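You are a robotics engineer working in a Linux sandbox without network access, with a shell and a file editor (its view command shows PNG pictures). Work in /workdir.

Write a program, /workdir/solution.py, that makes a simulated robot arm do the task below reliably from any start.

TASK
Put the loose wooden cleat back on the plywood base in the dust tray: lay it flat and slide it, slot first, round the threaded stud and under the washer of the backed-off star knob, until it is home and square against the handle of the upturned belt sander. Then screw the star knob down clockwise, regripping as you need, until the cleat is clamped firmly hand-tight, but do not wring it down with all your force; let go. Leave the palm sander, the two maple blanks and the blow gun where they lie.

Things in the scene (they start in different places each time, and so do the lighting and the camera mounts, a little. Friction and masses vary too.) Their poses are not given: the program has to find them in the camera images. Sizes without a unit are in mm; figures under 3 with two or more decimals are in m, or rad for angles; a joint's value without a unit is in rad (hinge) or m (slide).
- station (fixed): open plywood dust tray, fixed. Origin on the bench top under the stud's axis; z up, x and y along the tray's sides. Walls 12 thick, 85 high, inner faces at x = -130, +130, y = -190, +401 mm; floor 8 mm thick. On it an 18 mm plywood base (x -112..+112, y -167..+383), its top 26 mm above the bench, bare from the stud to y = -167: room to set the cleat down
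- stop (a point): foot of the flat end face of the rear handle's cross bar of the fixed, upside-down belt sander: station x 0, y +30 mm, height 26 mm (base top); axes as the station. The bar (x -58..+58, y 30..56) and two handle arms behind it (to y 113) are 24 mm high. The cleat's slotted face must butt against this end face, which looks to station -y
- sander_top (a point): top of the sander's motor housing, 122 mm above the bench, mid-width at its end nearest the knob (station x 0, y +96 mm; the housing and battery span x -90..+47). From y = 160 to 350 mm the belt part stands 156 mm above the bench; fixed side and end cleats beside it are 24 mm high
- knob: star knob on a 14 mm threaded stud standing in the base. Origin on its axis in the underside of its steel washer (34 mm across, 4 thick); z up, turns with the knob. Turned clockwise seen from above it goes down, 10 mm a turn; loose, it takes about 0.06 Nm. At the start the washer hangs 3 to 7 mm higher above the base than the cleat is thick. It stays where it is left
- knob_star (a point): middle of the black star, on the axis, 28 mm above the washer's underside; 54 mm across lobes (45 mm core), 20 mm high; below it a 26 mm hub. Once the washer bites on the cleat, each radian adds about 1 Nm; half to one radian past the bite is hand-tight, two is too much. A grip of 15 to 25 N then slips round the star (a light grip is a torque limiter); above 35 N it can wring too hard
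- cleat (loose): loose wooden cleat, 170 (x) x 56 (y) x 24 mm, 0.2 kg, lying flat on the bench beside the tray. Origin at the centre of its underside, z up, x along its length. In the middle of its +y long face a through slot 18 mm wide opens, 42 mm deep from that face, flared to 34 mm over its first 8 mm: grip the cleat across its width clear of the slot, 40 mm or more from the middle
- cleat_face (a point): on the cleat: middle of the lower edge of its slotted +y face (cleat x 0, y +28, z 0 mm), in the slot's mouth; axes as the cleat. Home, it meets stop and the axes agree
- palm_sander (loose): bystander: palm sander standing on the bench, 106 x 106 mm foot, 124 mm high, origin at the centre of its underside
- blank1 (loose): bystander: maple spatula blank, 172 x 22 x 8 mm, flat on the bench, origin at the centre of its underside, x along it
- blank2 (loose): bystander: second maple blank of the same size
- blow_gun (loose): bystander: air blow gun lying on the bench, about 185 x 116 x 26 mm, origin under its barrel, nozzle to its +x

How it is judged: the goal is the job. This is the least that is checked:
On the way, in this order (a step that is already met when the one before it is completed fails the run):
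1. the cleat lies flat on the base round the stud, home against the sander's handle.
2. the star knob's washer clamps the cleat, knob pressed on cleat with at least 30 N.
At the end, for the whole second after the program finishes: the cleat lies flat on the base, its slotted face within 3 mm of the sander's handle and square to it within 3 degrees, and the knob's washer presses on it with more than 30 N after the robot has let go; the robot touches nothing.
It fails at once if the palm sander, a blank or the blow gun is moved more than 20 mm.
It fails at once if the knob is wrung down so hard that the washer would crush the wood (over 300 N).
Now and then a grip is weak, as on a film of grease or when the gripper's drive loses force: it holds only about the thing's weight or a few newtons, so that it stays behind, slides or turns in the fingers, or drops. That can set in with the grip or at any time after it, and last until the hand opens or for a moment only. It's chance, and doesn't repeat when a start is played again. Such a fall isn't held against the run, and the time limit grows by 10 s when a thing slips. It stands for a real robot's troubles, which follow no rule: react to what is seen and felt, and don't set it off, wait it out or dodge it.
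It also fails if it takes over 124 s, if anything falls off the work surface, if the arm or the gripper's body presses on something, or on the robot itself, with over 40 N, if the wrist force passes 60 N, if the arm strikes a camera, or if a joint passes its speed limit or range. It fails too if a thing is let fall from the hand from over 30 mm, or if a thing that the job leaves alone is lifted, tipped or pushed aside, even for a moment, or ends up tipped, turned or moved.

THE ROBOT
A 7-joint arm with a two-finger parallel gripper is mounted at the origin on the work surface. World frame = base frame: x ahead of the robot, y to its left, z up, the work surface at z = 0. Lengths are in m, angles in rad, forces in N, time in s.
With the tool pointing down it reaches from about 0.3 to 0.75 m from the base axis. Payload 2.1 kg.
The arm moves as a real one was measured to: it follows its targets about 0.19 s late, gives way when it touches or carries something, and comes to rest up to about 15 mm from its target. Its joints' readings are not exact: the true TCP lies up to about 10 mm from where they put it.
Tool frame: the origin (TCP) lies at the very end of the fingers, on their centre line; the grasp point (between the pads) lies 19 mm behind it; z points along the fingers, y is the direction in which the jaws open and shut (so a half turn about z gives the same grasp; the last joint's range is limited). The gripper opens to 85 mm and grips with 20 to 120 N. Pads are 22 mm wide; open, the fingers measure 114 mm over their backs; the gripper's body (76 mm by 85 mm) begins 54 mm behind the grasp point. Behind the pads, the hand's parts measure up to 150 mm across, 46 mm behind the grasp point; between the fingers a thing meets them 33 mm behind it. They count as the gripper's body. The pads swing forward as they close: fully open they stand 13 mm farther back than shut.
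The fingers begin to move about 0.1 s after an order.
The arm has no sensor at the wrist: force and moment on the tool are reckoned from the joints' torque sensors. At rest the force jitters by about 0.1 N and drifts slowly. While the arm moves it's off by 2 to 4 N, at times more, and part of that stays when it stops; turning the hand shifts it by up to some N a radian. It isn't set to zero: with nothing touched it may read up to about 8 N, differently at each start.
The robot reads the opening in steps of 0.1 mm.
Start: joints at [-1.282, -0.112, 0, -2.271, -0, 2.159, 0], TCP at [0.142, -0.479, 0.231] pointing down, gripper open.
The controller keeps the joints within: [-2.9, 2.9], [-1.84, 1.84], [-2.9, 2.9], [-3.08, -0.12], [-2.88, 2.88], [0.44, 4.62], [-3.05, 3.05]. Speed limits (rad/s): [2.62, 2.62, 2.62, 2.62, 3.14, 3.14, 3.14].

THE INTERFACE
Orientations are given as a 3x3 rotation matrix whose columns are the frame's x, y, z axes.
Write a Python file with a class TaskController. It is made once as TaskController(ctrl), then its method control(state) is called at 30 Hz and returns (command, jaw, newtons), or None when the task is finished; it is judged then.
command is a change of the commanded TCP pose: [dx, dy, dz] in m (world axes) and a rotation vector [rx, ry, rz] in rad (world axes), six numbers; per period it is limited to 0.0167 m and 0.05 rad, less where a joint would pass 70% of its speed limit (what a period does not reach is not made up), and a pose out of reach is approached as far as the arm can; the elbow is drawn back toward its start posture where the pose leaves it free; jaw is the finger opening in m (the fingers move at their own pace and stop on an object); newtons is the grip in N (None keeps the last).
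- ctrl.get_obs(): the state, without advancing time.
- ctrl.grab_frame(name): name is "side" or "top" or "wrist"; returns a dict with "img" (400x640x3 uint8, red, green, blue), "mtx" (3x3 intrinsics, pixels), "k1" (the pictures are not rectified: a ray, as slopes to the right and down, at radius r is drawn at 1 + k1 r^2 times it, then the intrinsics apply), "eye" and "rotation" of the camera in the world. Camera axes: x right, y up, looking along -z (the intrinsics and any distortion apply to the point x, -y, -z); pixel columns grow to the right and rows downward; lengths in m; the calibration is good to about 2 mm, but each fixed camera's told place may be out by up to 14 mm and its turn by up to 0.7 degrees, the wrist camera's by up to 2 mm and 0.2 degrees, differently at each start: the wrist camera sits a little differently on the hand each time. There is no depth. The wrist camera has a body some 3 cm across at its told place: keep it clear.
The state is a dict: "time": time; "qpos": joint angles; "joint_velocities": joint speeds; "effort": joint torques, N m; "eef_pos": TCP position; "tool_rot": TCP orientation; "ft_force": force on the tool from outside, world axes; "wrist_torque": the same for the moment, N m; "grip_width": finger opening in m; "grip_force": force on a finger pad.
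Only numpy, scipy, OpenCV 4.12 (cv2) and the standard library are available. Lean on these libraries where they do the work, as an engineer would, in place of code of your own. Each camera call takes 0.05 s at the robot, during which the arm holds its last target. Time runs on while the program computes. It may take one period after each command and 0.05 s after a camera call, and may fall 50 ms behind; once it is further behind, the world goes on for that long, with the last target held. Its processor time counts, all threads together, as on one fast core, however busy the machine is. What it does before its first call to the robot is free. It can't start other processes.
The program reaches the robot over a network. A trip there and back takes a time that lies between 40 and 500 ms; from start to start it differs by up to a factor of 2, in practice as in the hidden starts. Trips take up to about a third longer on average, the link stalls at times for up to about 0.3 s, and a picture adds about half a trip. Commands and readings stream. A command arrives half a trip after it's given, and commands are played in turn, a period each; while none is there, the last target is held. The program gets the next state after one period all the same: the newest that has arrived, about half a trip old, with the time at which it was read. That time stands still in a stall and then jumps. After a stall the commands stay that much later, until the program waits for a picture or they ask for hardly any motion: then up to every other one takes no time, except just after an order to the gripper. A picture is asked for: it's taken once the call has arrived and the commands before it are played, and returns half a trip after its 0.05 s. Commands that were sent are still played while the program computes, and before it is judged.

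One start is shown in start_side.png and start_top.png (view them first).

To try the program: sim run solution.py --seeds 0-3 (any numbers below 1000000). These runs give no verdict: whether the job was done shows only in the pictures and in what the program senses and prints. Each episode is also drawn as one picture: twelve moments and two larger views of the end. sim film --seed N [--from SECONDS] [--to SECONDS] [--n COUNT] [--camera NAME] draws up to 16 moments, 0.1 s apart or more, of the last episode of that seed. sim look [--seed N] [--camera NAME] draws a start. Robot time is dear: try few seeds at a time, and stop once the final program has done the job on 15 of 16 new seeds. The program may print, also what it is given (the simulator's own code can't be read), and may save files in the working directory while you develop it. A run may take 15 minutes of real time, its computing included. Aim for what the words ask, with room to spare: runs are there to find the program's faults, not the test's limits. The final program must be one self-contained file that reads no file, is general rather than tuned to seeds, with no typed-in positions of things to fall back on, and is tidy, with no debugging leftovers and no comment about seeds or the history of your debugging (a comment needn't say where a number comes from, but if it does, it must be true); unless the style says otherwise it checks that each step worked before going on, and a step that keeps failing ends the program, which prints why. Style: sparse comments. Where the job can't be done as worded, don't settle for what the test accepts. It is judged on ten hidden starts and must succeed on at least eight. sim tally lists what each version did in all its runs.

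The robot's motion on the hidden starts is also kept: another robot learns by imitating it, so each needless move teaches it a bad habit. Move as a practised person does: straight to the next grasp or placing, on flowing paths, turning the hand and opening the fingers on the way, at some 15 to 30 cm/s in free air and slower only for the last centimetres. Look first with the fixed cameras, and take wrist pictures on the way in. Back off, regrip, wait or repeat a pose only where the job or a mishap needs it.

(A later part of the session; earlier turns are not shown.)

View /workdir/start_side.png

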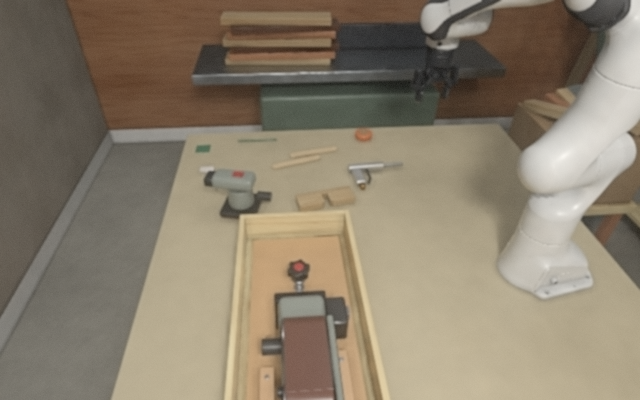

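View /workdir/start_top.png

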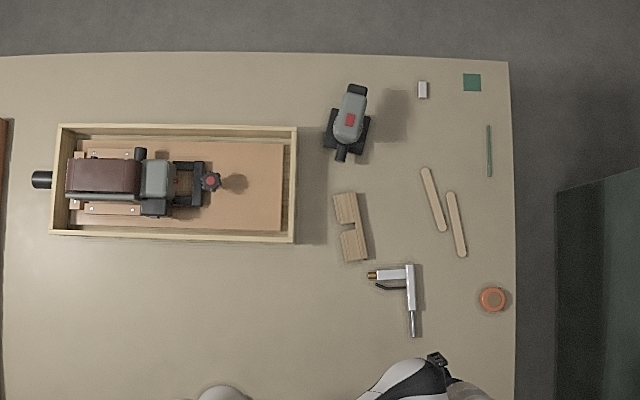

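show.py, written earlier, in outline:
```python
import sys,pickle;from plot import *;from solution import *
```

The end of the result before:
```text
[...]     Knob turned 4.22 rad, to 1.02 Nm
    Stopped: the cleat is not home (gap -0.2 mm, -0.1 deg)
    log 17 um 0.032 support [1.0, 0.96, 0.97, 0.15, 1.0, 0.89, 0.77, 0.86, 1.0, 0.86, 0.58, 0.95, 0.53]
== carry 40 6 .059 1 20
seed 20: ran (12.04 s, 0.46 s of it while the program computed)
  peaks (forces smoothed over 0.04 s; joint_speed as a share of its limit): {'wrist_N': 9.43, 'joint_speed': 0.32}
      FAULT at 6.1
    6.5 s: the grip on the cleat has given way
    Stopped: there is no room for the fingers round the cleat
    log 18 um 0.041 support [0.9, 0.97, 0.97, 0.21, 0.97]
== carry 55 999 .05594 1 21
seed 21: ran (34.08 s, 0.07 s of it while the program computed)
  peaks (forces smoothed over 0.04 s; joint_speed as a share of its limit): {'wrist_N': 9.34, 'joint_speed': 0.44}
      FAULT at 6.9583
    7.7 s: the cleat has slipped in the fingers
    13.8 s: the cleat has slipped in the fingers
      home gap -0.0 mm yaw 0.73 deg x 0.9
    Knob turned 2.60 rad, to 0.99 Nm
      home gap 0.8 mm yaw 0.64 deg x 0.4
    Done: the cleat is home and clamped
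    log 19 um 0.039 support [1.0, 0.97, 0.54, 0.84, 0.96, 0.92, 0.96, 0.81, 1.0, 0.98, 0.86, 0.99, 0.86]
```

```bash
cd /workdir; for k in 15 17 18 19; do python3 show.py $k; echo; cp pics/w.png pics/w$k.png; done; python3 -c "
import cv2,numpy as np
r=lambda k:cv2.imread('pics/w%d.png'%k)
cv2.imwrite('pics/wa.png',np.vstack([r(15)[400:],r(17)[400:]]));cv2.imwrite('pics/wb.png',np.vstack([r(18),r(19)]))"
```

View /workdir/pics/wa.png

View /workdir/pics/wb.png

```text
lever [-0.03  -0.096 -0.058]
0.0 place_cleat/look_at_cleat/move; 2.5 place_cleat/grasp_cleat/move; 4.6 place_cleat/grasp_cleat/close/wait; 5.3 place_cleat/carry/move; 6.8 place_cleat/carry/look_at_hold; 7.5 set_cleat_down/settle/wait; 7.8 set_cleat_down/move; 10.7 set_cleat_down/release/wait; 11.2 place_cleat/look_at_cleat/move; 12.1 place_cleat/grasp_cleat/move; 14.1 place_cleat/grasp_cleat/close/wait; 14.8 place_cleat/carry/move; 16.6 place_cleat/carry/look_at_hold; 17.3 place_cleat/carry/move; 17.9 place_cleat/carry/look_at_hold; 18.4 place_cleat/slide_home/push/move; 21.5 place_cleat/slide_home/push/settle/wait; 22.0 place_cleat/slide_home/release/wait; 22.7 place_cleat/look_at_knob/move; 25.1 screw_down/move; 26.6 screw_down/close/wait; 27.4 screw_down/turn_knob; 32.6 screw_down/resting_torque; 33.4 release/wait; 34.0 move; 34.7 ; 
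lever [-0.071 -0.031 -0.011]
0.0 place_cleat/look_at_cleat/move; 2.4 place_cleat/grasp_cleat/move; 4.4 place_cleat/grasp_cleat/close/wait; 5.0 place_cleat/carry/move; 6.4 set_cleat_down/settle/wait; 7.0 set_cleat_down/move; 7.0 set_cleat_down/release/wait; 7.6 place_cleat/search_for_cleat/move; 8.4 place_cleat/look_at_cleat/move; 10.0 place_cleat/grasp_cleat/move; 11.8 place_cleat/grasp_cleat/close/wait; 12.5 place_cleat/carry/move; 14.3 place_cleat/carry/look_at_hold; 14.8 place_cleat/slide_home/push/move; 17.9 place_cleat/slide_home/push/settle/wait; 18.3 place_cleat/slide_home/release/wait; 18.9 place_cleat/look_at_knob/move; 21.6 screw_down/move; 23.2 screw_down/close/wait; 23.8 screw_down/turn_knob; 29.4 screw_down/resting_torque; 30.1 release/wait; 30.6 move; 31.3 ; 
lever [-0.035  0.102  0.057]
0.0 place_cleat/look_at_cleat/move; 2.3 place_cleat/grasp_cleat/move; 4.2 place_cleat/grasp_cleat/close/wait; 4.8 place_cleat/carry/move; 6.5 set_cleat_down/settle/wait; 7.3 set_cleat_down/move; 7.3 set_cleat_down/release/wait; 7.8 place_cleat/search_for_cleat/move; 8.7 place_cleat/look_at_cleat/move; 10.2 ; 
lever [-0.157 -0.101 -0.105]
0.0 place_cleat/look_at_cleat/move; 2.5 place_cleat/grasp_cleat/move; 4.5 place_cleat/grasp_cleat/close/wait; 5.2 place_cleat/carry/move; 7.2 place_cleat/carry/look_at_hold; 7.7 set_cleat_down/settle/wait; 8.0 set_cleat_down/move; 9.3 set_cleat_down/release/wait; 9.8 place_cleat/look_at_cleat/move; 10.6 place_cleat/grasp_cleat/move; 12.5 place_cleat/grasp_cleat/close/wait; 13.2 place_cleat/look_at_hold; 13.8 set_cleat_down/settle/wait; 14.0 set_cleat_down/move; 14.5 set_cleat_down/release/wait; 15.1 place_cleat/look_at_cleat/move; 15.9 place_cleat/grasp_cleat/move; 17.7 place_cleat/grasp_cleat/close/wait; 18.3 place_cleat/look_at_hold; 18.9 place_cleat/slide_home/push/move; 21.4 place_cleat/slide_home/push/settle/wait; 21.7 place_cleat/slide_home/release/wait; 22.2 place_cleat/look_at_knob/move; 24.8 screw_down/move; 26.5 screw_down/close/wait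; 27.2 screw_down/turn_knob; 30.0 screw_down/resting_torque; 30.8 release/wait; 31.4 move; 32.1 ;
```

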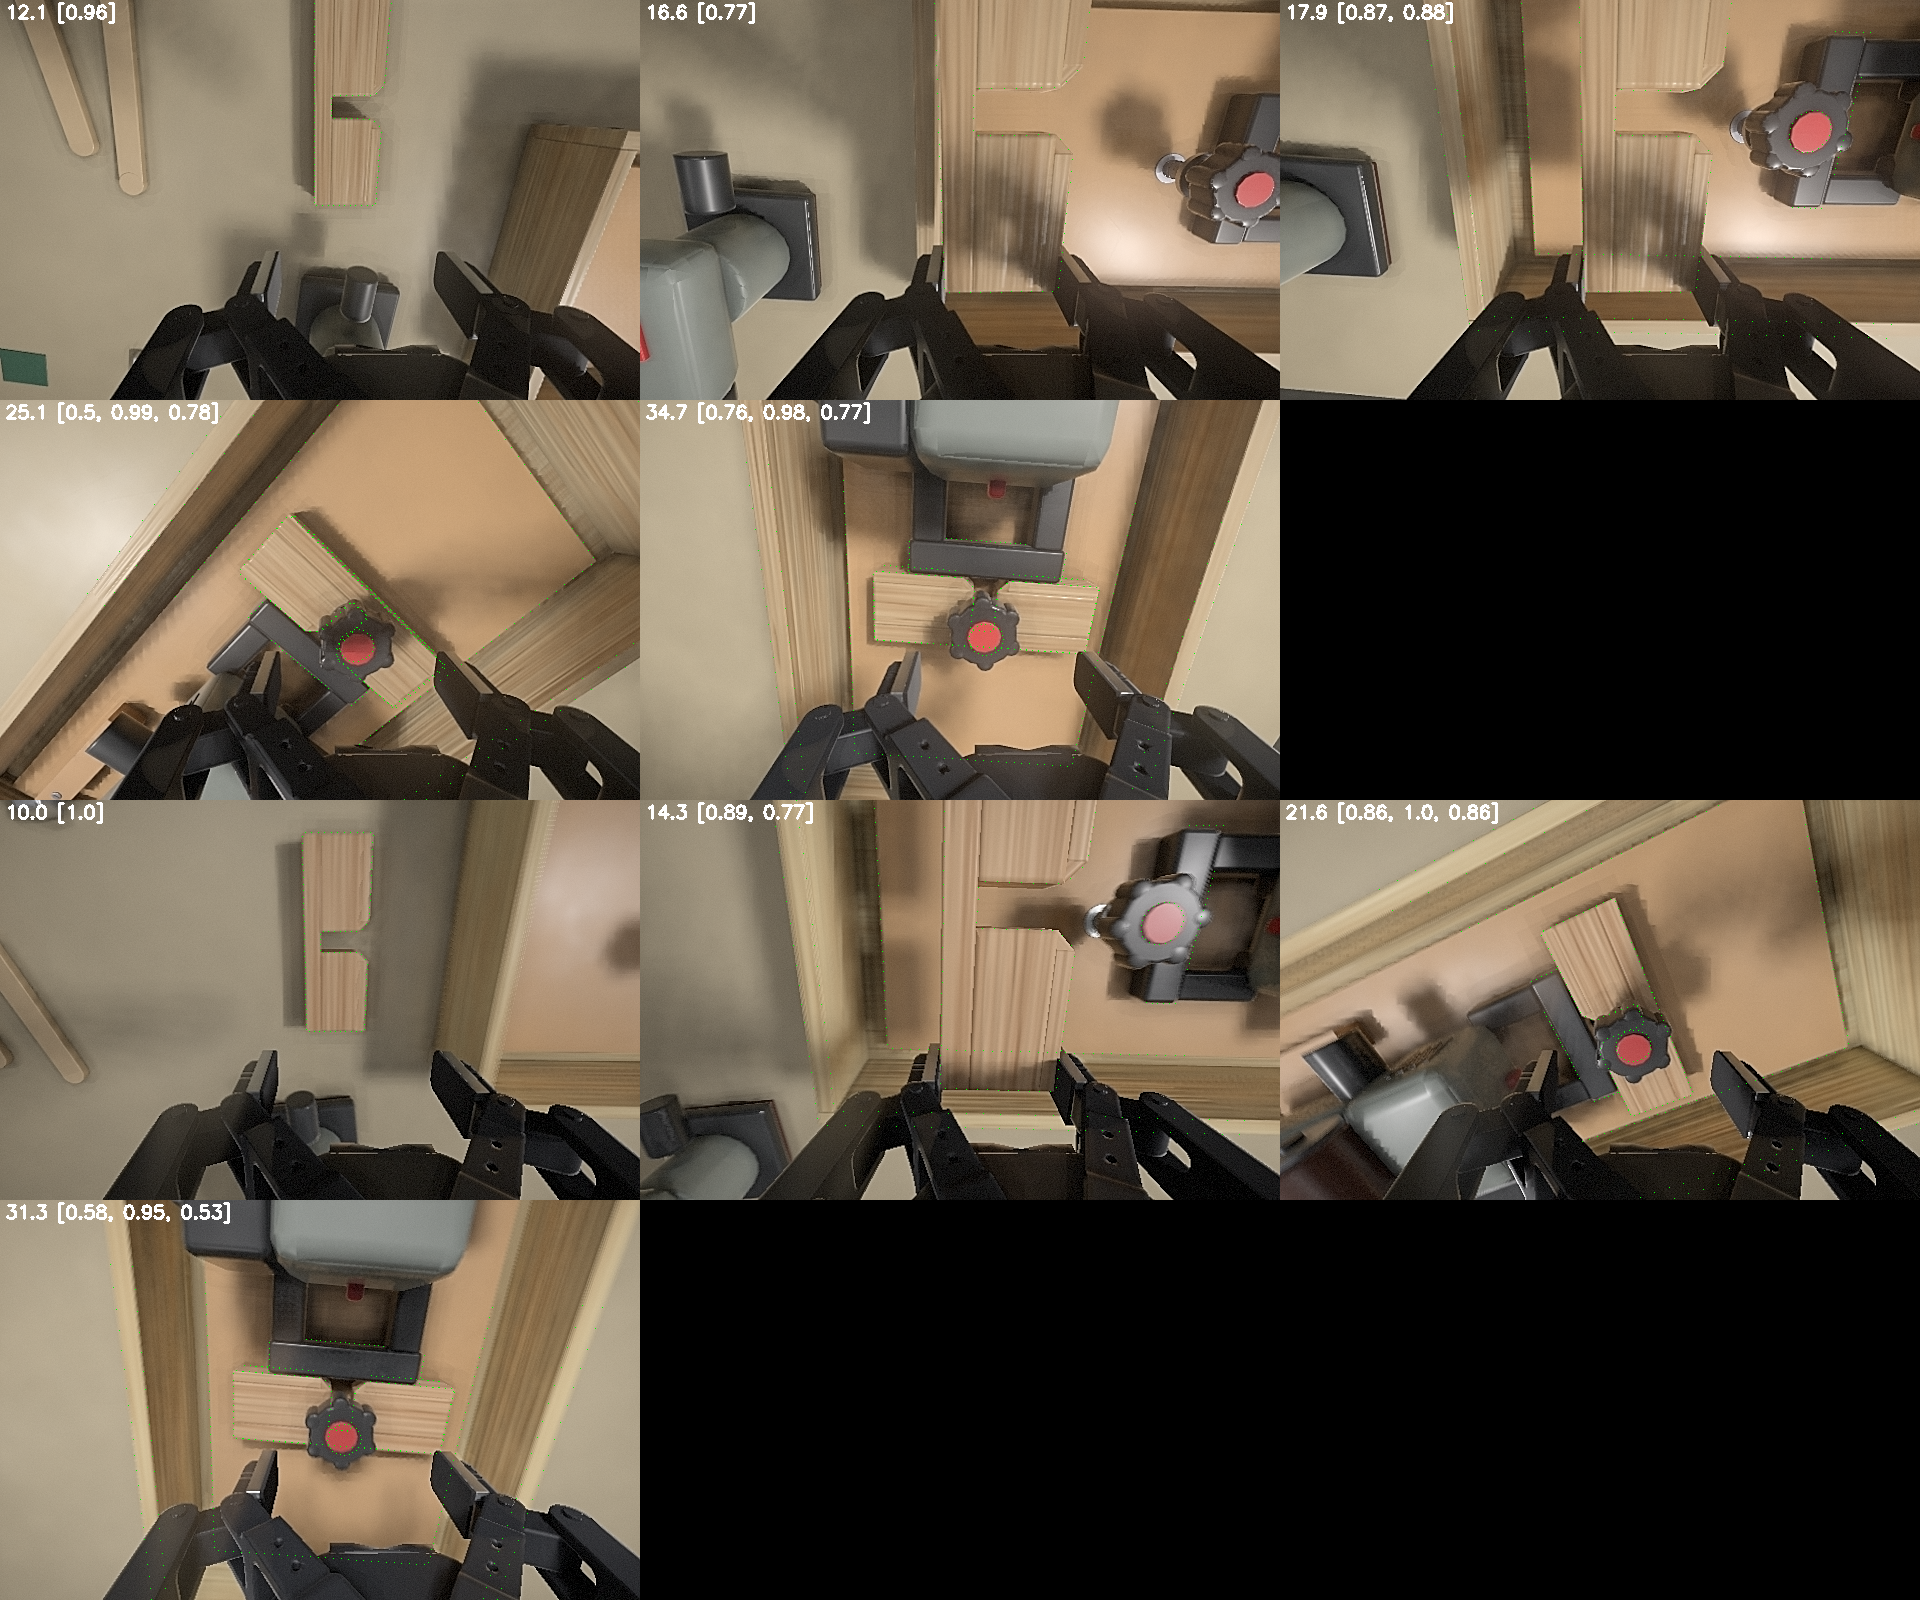

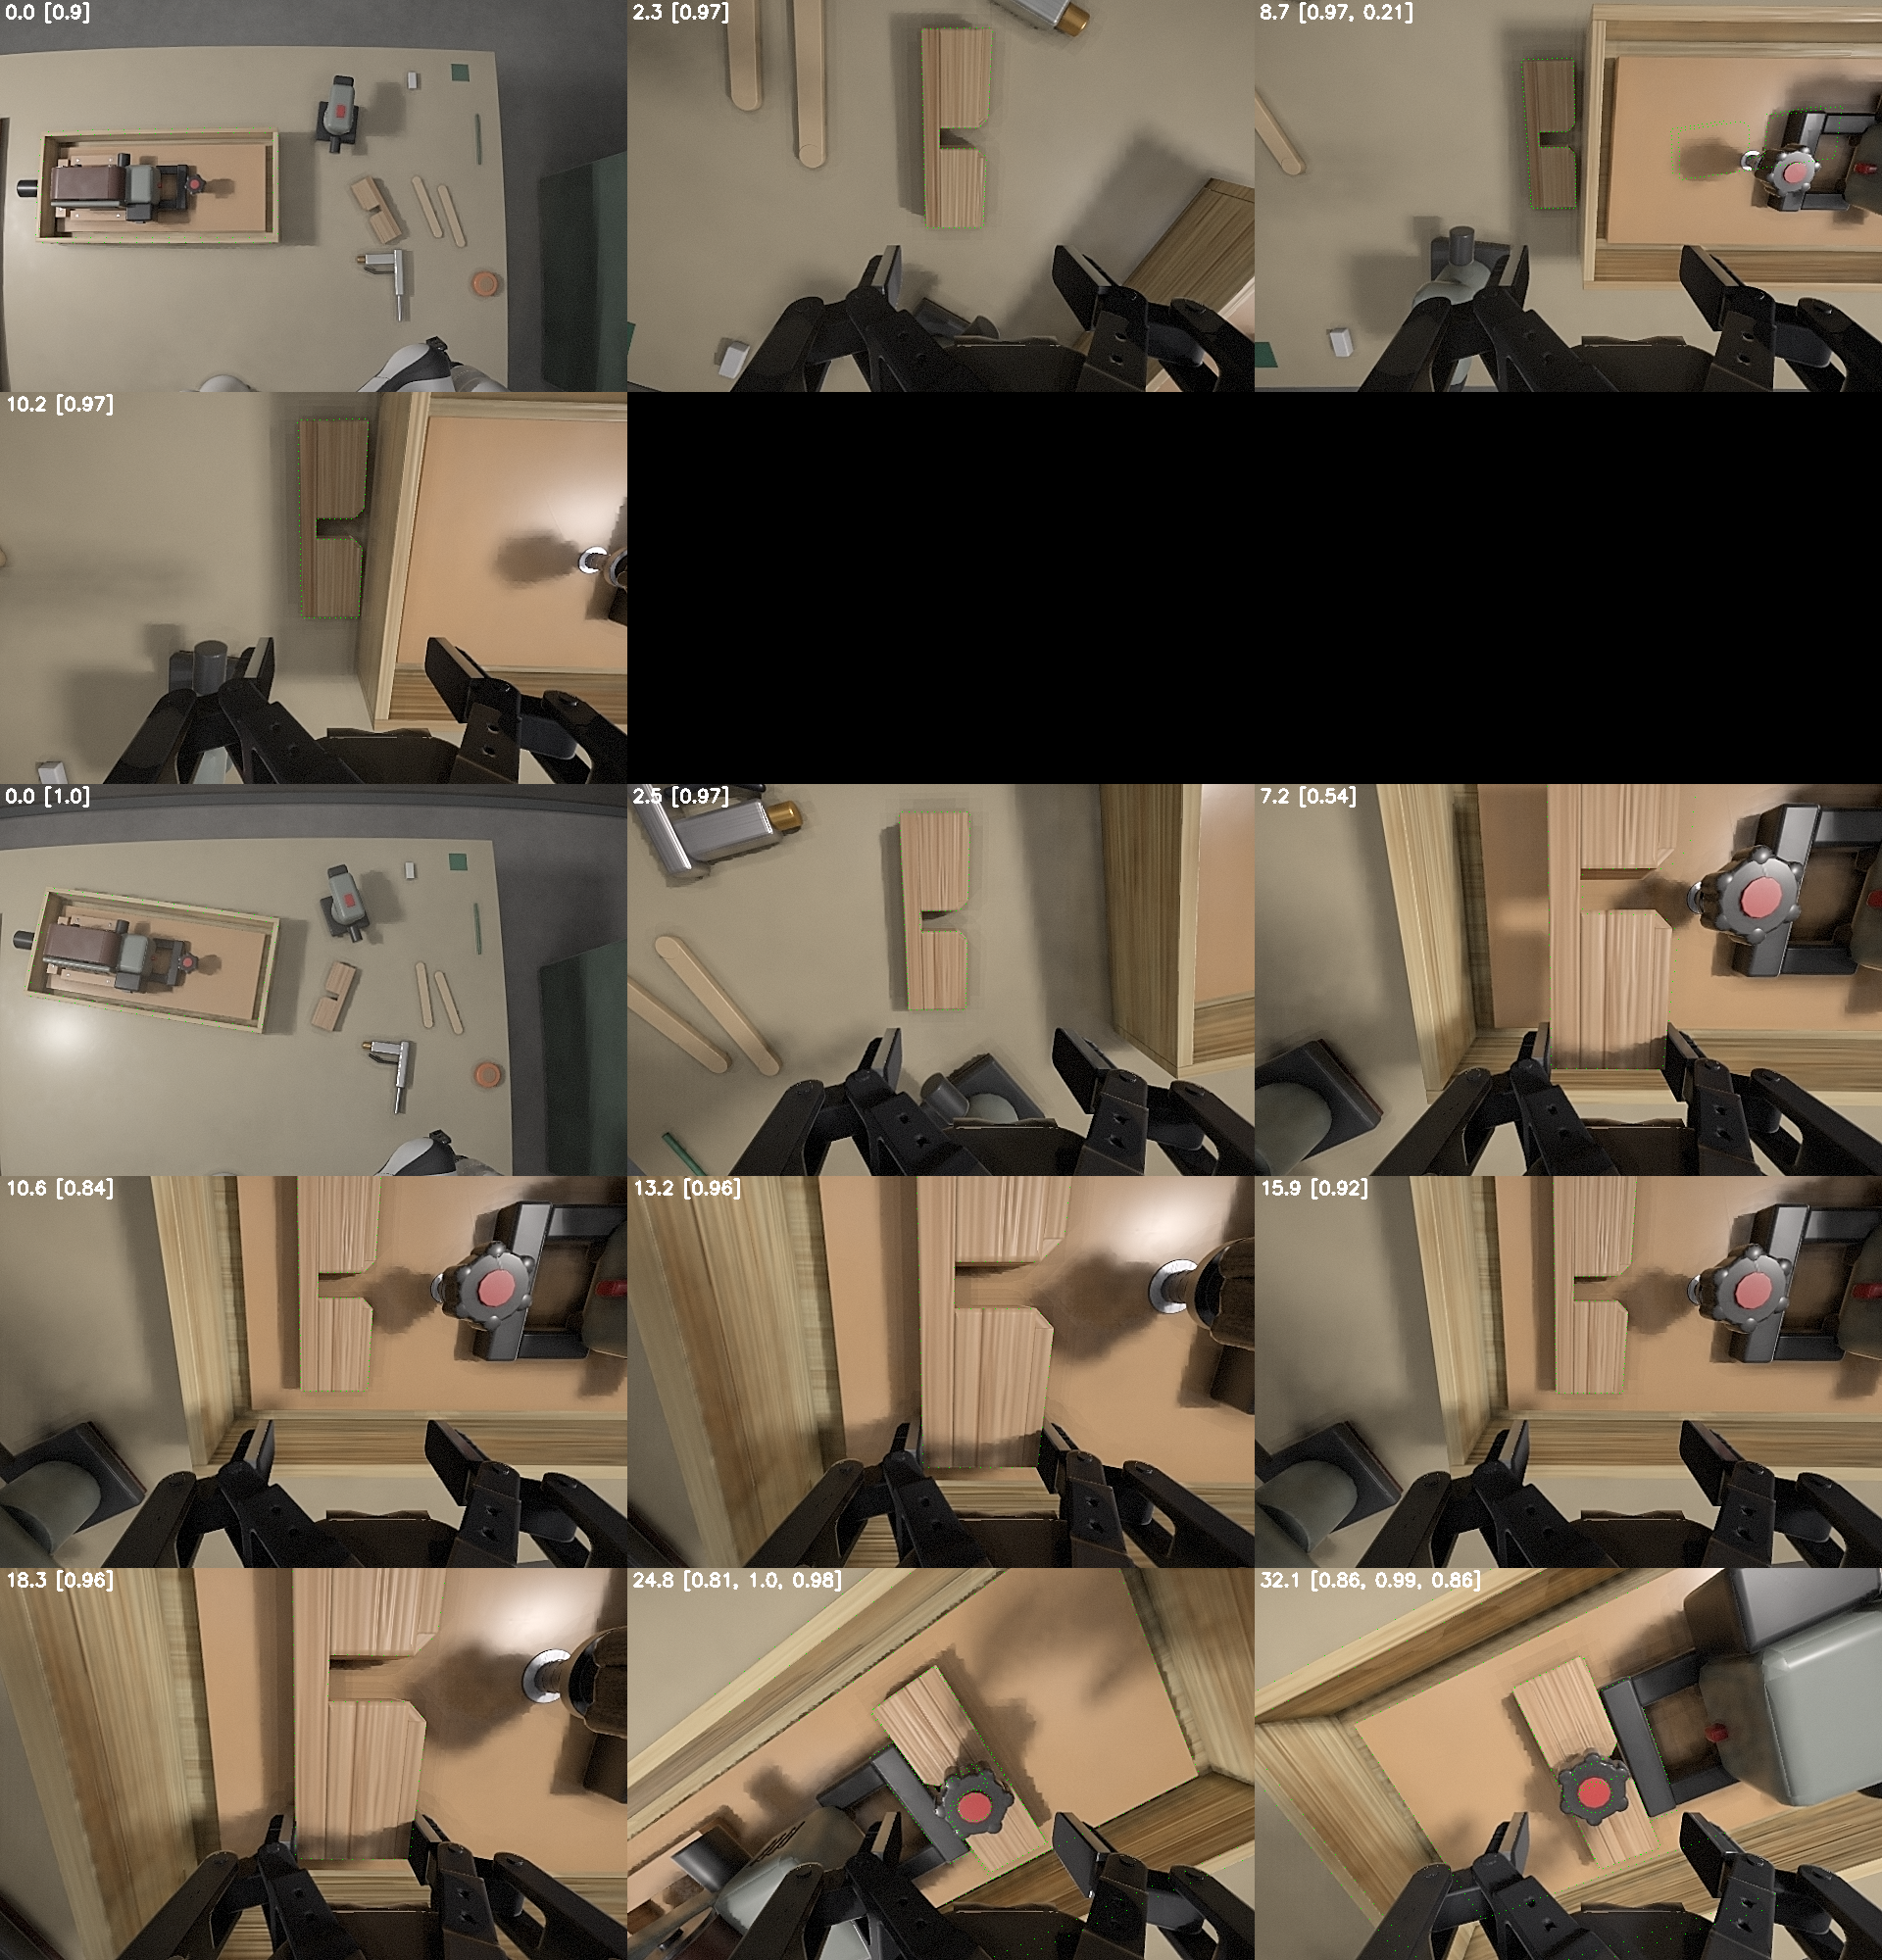

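```bash
cd /workdir; cat > t6.py <<'E'
from show import *
L,F,fits,S=load(15)
for l in L:
    if 15.3<l['time']<17.6: print(round(l['time'],3),round(l['um'],3),S.local(l['eef_pos']),l['ft_force'].round(1),l['wrist_torque'].round(2))
for k in range(20):
    L,F,fits,S=load(k);o=[]
    for j,e,p,R,q in fits:
        n,i,fr=F[j]
        if n=='wrist' and i<len(L) and L[i]['jaw']<.07 and abs(e[:,0]).max()<.09:
            v=View(fr);h=v.tool.inverse().times(Pose(p,R));o.append(np.r_[Pose(np.array([-.076,0,0]),DOWN).error_to(h),q])
    print(k,*o)
E
python3 t6.py
```

```text
15.325 0 [-0.066 -0.373  0.005] [2.5 0.3 0.7] [ 0.04  0.27 -0.23]
15.358 0 [-0.066 -0.373  0.005] [2.4 0.4 0.6] [ 0.04  0.26 -0.23]
15.4 0 [-0.066 -0.373  0.005] [2.4 0.3 0.6] [ 0.04  0.24 -0.22]
15.433 0 [-0.066 -0.373  0.005] [2.5 0.3 0.2] [ 0.03  0.21 -0.25]
15.467 0 [-0.066 -0.373  0.005] [ 2.3  0.4 -0.5] [ 0.03  0.31 -0.25]
15.5 0 [-0.066 -0.373  0.006] [ 2.5  0.3 -1.3] [ 0.01  0.26 -0.26]
15.533 0 [-0.065 -0.374  0.007] [ 2.3  0.7 -2.4] [-0.02  0.1  -0.25]
15.567 0 [-0.065 -0.374  0.008] [ 2.5  0.3 -2.7] [-0.02  0.06 -0.24]
15.6 0 [-0.065 -0.374  0.01 ] [ 2.   0.4 -3.3] [-0.08 -0.01 -0.19]
15.633 0 [-0.064 -0.375  0.013] [ 1.9  0.2 -4.2] [-0.12 -0.04 -0.17]
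15.667 0 [-0.064 -0.375  0.017] [ 1.9  0.7 -4.5] [-0.16 -0.04 -0.2 ]
15.692 0 [-0.064 -0.375  0.02 ] [ 1.7  1.3 -4.1] [-0.16 -0.04 -0.22]
15.725 0.041 [-0.064 -0.375  0.025] [ 2.4 -0.1 -4.1] [-0.11  0.01 -0.21]
15.758 0.046 [-0.064 -0.375  0.031] [ 2.4  0.8 -3.7] [-0.13  0.01 -0.24]
15.792 0.039 [-0.064 -0.375  0.038] [ 2.2  1.4 -3.4] [-0.17  0.02 -0.26]
15.817 0.04 [-0.064 -0.375  0.044] [ 0.4  2.9 -2.8] [-0.22 -0.06 -0.18]
15.85 0.04 [-0.063 -0.375  0.051] [ 0.9  2.2 -4. ] [-0.33 -0.09 -0.21]
15.883 0.029 [-0.063 -0.375  0.059] [ 1.   1.7 -3.5] [-0.33 -0.09 -0.2 ]
15.933 0.038 [-0.062 -0.373  0.07 ] [ 1.6  0.4 -2.7] [-0.25  0.01 -0.22]
15.967 0.032 [-0.061 -0.372  0.077] [ 1.4  1.5 -3.5] [-0.4  -0.04 -0.27]
16.0 0.031 [-0.06  -0.37   0.084] [ 0.9  0.2 -2.8] [-0.31 -0.02 -0.17]
16.033 0.034 [-0.059 -0.368  0.091] [ 1.   0.4 -2.3] [-0.3   0.01 -0.19]
16.067 0.02 [-0.057 -0.365  0.097] [ 1.4  0.1 -2.7] [-0.37 -0.03 -0.23]
16.067 0.02 [-0.057 -0.365  0.097] [ 1.4  0.1 -2.7] [-0.37 -0.03 -0.23]
16.067 0.02 [-0.057 -0.365  0.097] [ 1.4  0.1 -2.7] [-0.37 -0.03 -0.23]
16.067 0.02 [-0.057 -0.365  0.097] [ 1.4  0.1 -2.7] [-0.37 -0.03 -0.23]
16.067 0.02 [-0.057 -0.365  0.097] [ 1.4  0.1 -2.7] [-0.37 -0.03 -0.23]
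16.067 0.02 [-0.057 -0.365  0.097] [ 1.4  0.1 -2.7] [-0.37 -0.03 -0.23]
16.067 0.02 [-0.057 -0.365  0.097] [ 1.4  0.1 -2.7] [-0.37 -0.03 -0.23]
16.275 0 [-0.036 -0.325  0.118] [ 2.5 -1.9 -1.8] [-0.13  0.02 -0.16]
16.308 0 [-0.032 -0.316  0.119] [ 2.9 -0.2 -2.5] [-0.21  0.03 -0.28]
16.342 0 [-0.028 -0.307  0.119] [ 2.2 -0.1 -1.5] [-0.06  0.04 -0.2 ]
16.367 0 [-0.025 -0.3    0.118] [ 2.2  0.4 -1.5] [ 0.02  0.03 -0.18]
16.4 0.024 [-0.021 -0.291  0.118] [ 3.5  1.1 -2.6] [ 0.05 -0.03 -0.24]
16.433 0.034 [-0.018 -0.283  0.117] [ 2.8  2.1 -2.5] [ 0.16 -0.07 -0.19]
16.5 0.107 [-0.014 -0.27   0.116] [ 1.6  1.6 -1.5] [ 0.33 -0.09 -0.04]
16.533 0.113 [-0.013 -0.267  0.115] [ 2.8  1.9 -2.8] [ 0.05 -0.04 -0.22]
16.558 0.103 [-0.012 -0.264  0.115] [ 1.9  1.4 -2.3] [ 0.02 -0.02 -0.18]
17.317 0 [ 0.057 -0.105  0.113] [ 1.6  2.9 -3. ] [ 0.08 -0.12 -0.15]
17.333 0 [ 0.057 -0.104  0.113] [ 1.9  3.1 -2.9] [ 0.06 -0.09 -0.17]
17.367 0 [ 0.058 -0.104  0.112] [ 2.2  2.4 -1.8] [ 0.13 -0.03 -0.2 ]
17.383 0 [ 0.058 -0.103  0.112] [ 2.1  2.2 -1.6] [ 0.15  0.   -0.2 ]
17.442 0.002 [ 0.058 -0.105  0.111] [ 2.   2.  -0.8] [ 0.06  0.06 -0.25]
17.475 0.002 [ 0.058 -0.106  0.111] [ 1.9  2.3 -0.7] [ 0.03  0.05 -0.26]
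17.508 0.002 [ 0.058 -0.107  0.111] [ 2.5  2.4 -0.8] [-0.03  0.07 -0.31]
17.575 0.001 [ 0.058 -0.109  0.111] [ 3.   1.5 -1.9] [-0.12  0.06 -0.35]
0 [ 0.001 -0.001  0.005  0.002  0.02  -0.005  0.708]
1 [-0.     0.     0.004 -0.008  0.04   0.016  1.   ]
2 [ 0.    -0.001  0.006  0.004  0.037  0.008  0.947]
3 [-0.    -0.001  0.008 -0.002  0.046  0.001  0.958]
4 [ 0.001 -0.001  0.005  0.001  0.03   0.014  0.833]
5 [-0.    -0.001  0.004  0.005  0.041  0.004  1.   ]
6 [ 0.001 -0.001  0.006  0.001  0.045  0.01   1.   ]
7 [ 0.014 -0.001  0.003  0.001  0.019 -0.001  0.84 ] [-0.001 -0.001 -0.001  0.     0.016  0.007  0.947]
8 [ 0.    -0.001  0.004 -0.006 -0.016  0.03   0.487] [-0.001 -0.001  0.001 -0.     0.025  0.015  0.958] [-0.001 -0.001  0.001 -0.002  0.033  0.017  0.921]
9 [ 0.001 -0.003  0.003 -0.004 -0.007  0.026  0.28 ] [ 0.    -0.002  0.005  0.002  0.046  0.009  0.842]
10 [-0.    -0.001  0.006 -0.005  0.02  -0.006  0.458]
11 [ 0.002 -0.     0.003 -0.    -0.003  0.055  0.154]
12 [ 0.002 -0.001  0.006 -0.001 -0.029 -0.055  0.267] [ 0.    -0.     0.002  0.002  0.019  0.008  0.919]
13 [ 0.    -0.     0.003 -0.002  0.013  0.011  1.   ] [ 0.    -0.     0.003 -0.003  0.016  0.009  0.947]
14 [ 0.013 -0.001  0.002  0.002  0.021  0.008  0.96 ] [-0.001 -0.001  0.001  0.002  0.022  0.008  0.917]
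15 [-0.002  0.002  0.004  0.002 -0.014 -0.024  0.375] [ 0.     0.     0.002  0.002 -0.015 -0.013  0.769] [ 0.001 -0.001  0.005 -0.004  0.007  0.005  0.872]
16 [-0.003 -0.     0.003 -0.001 -0.004  0.028  0.205] [0.026 0.001 0.002 0.004 0.024 0.025 0.929] [-0.001  0.     0.001  0.002  0.018  0.016  0.917]
17 [-0.001 -0.002  0.005  0.003  0.033  0.032  0.895]
18
19 [-0.    -0.001  0.004  0.001  0.012  0.005  0.538] [ 0.001  0.     0.001  0.002  0.016 -0.001  0.958] [ 0.001 -0.001  0.001  0.001  0.018  0.008  0.958]
```

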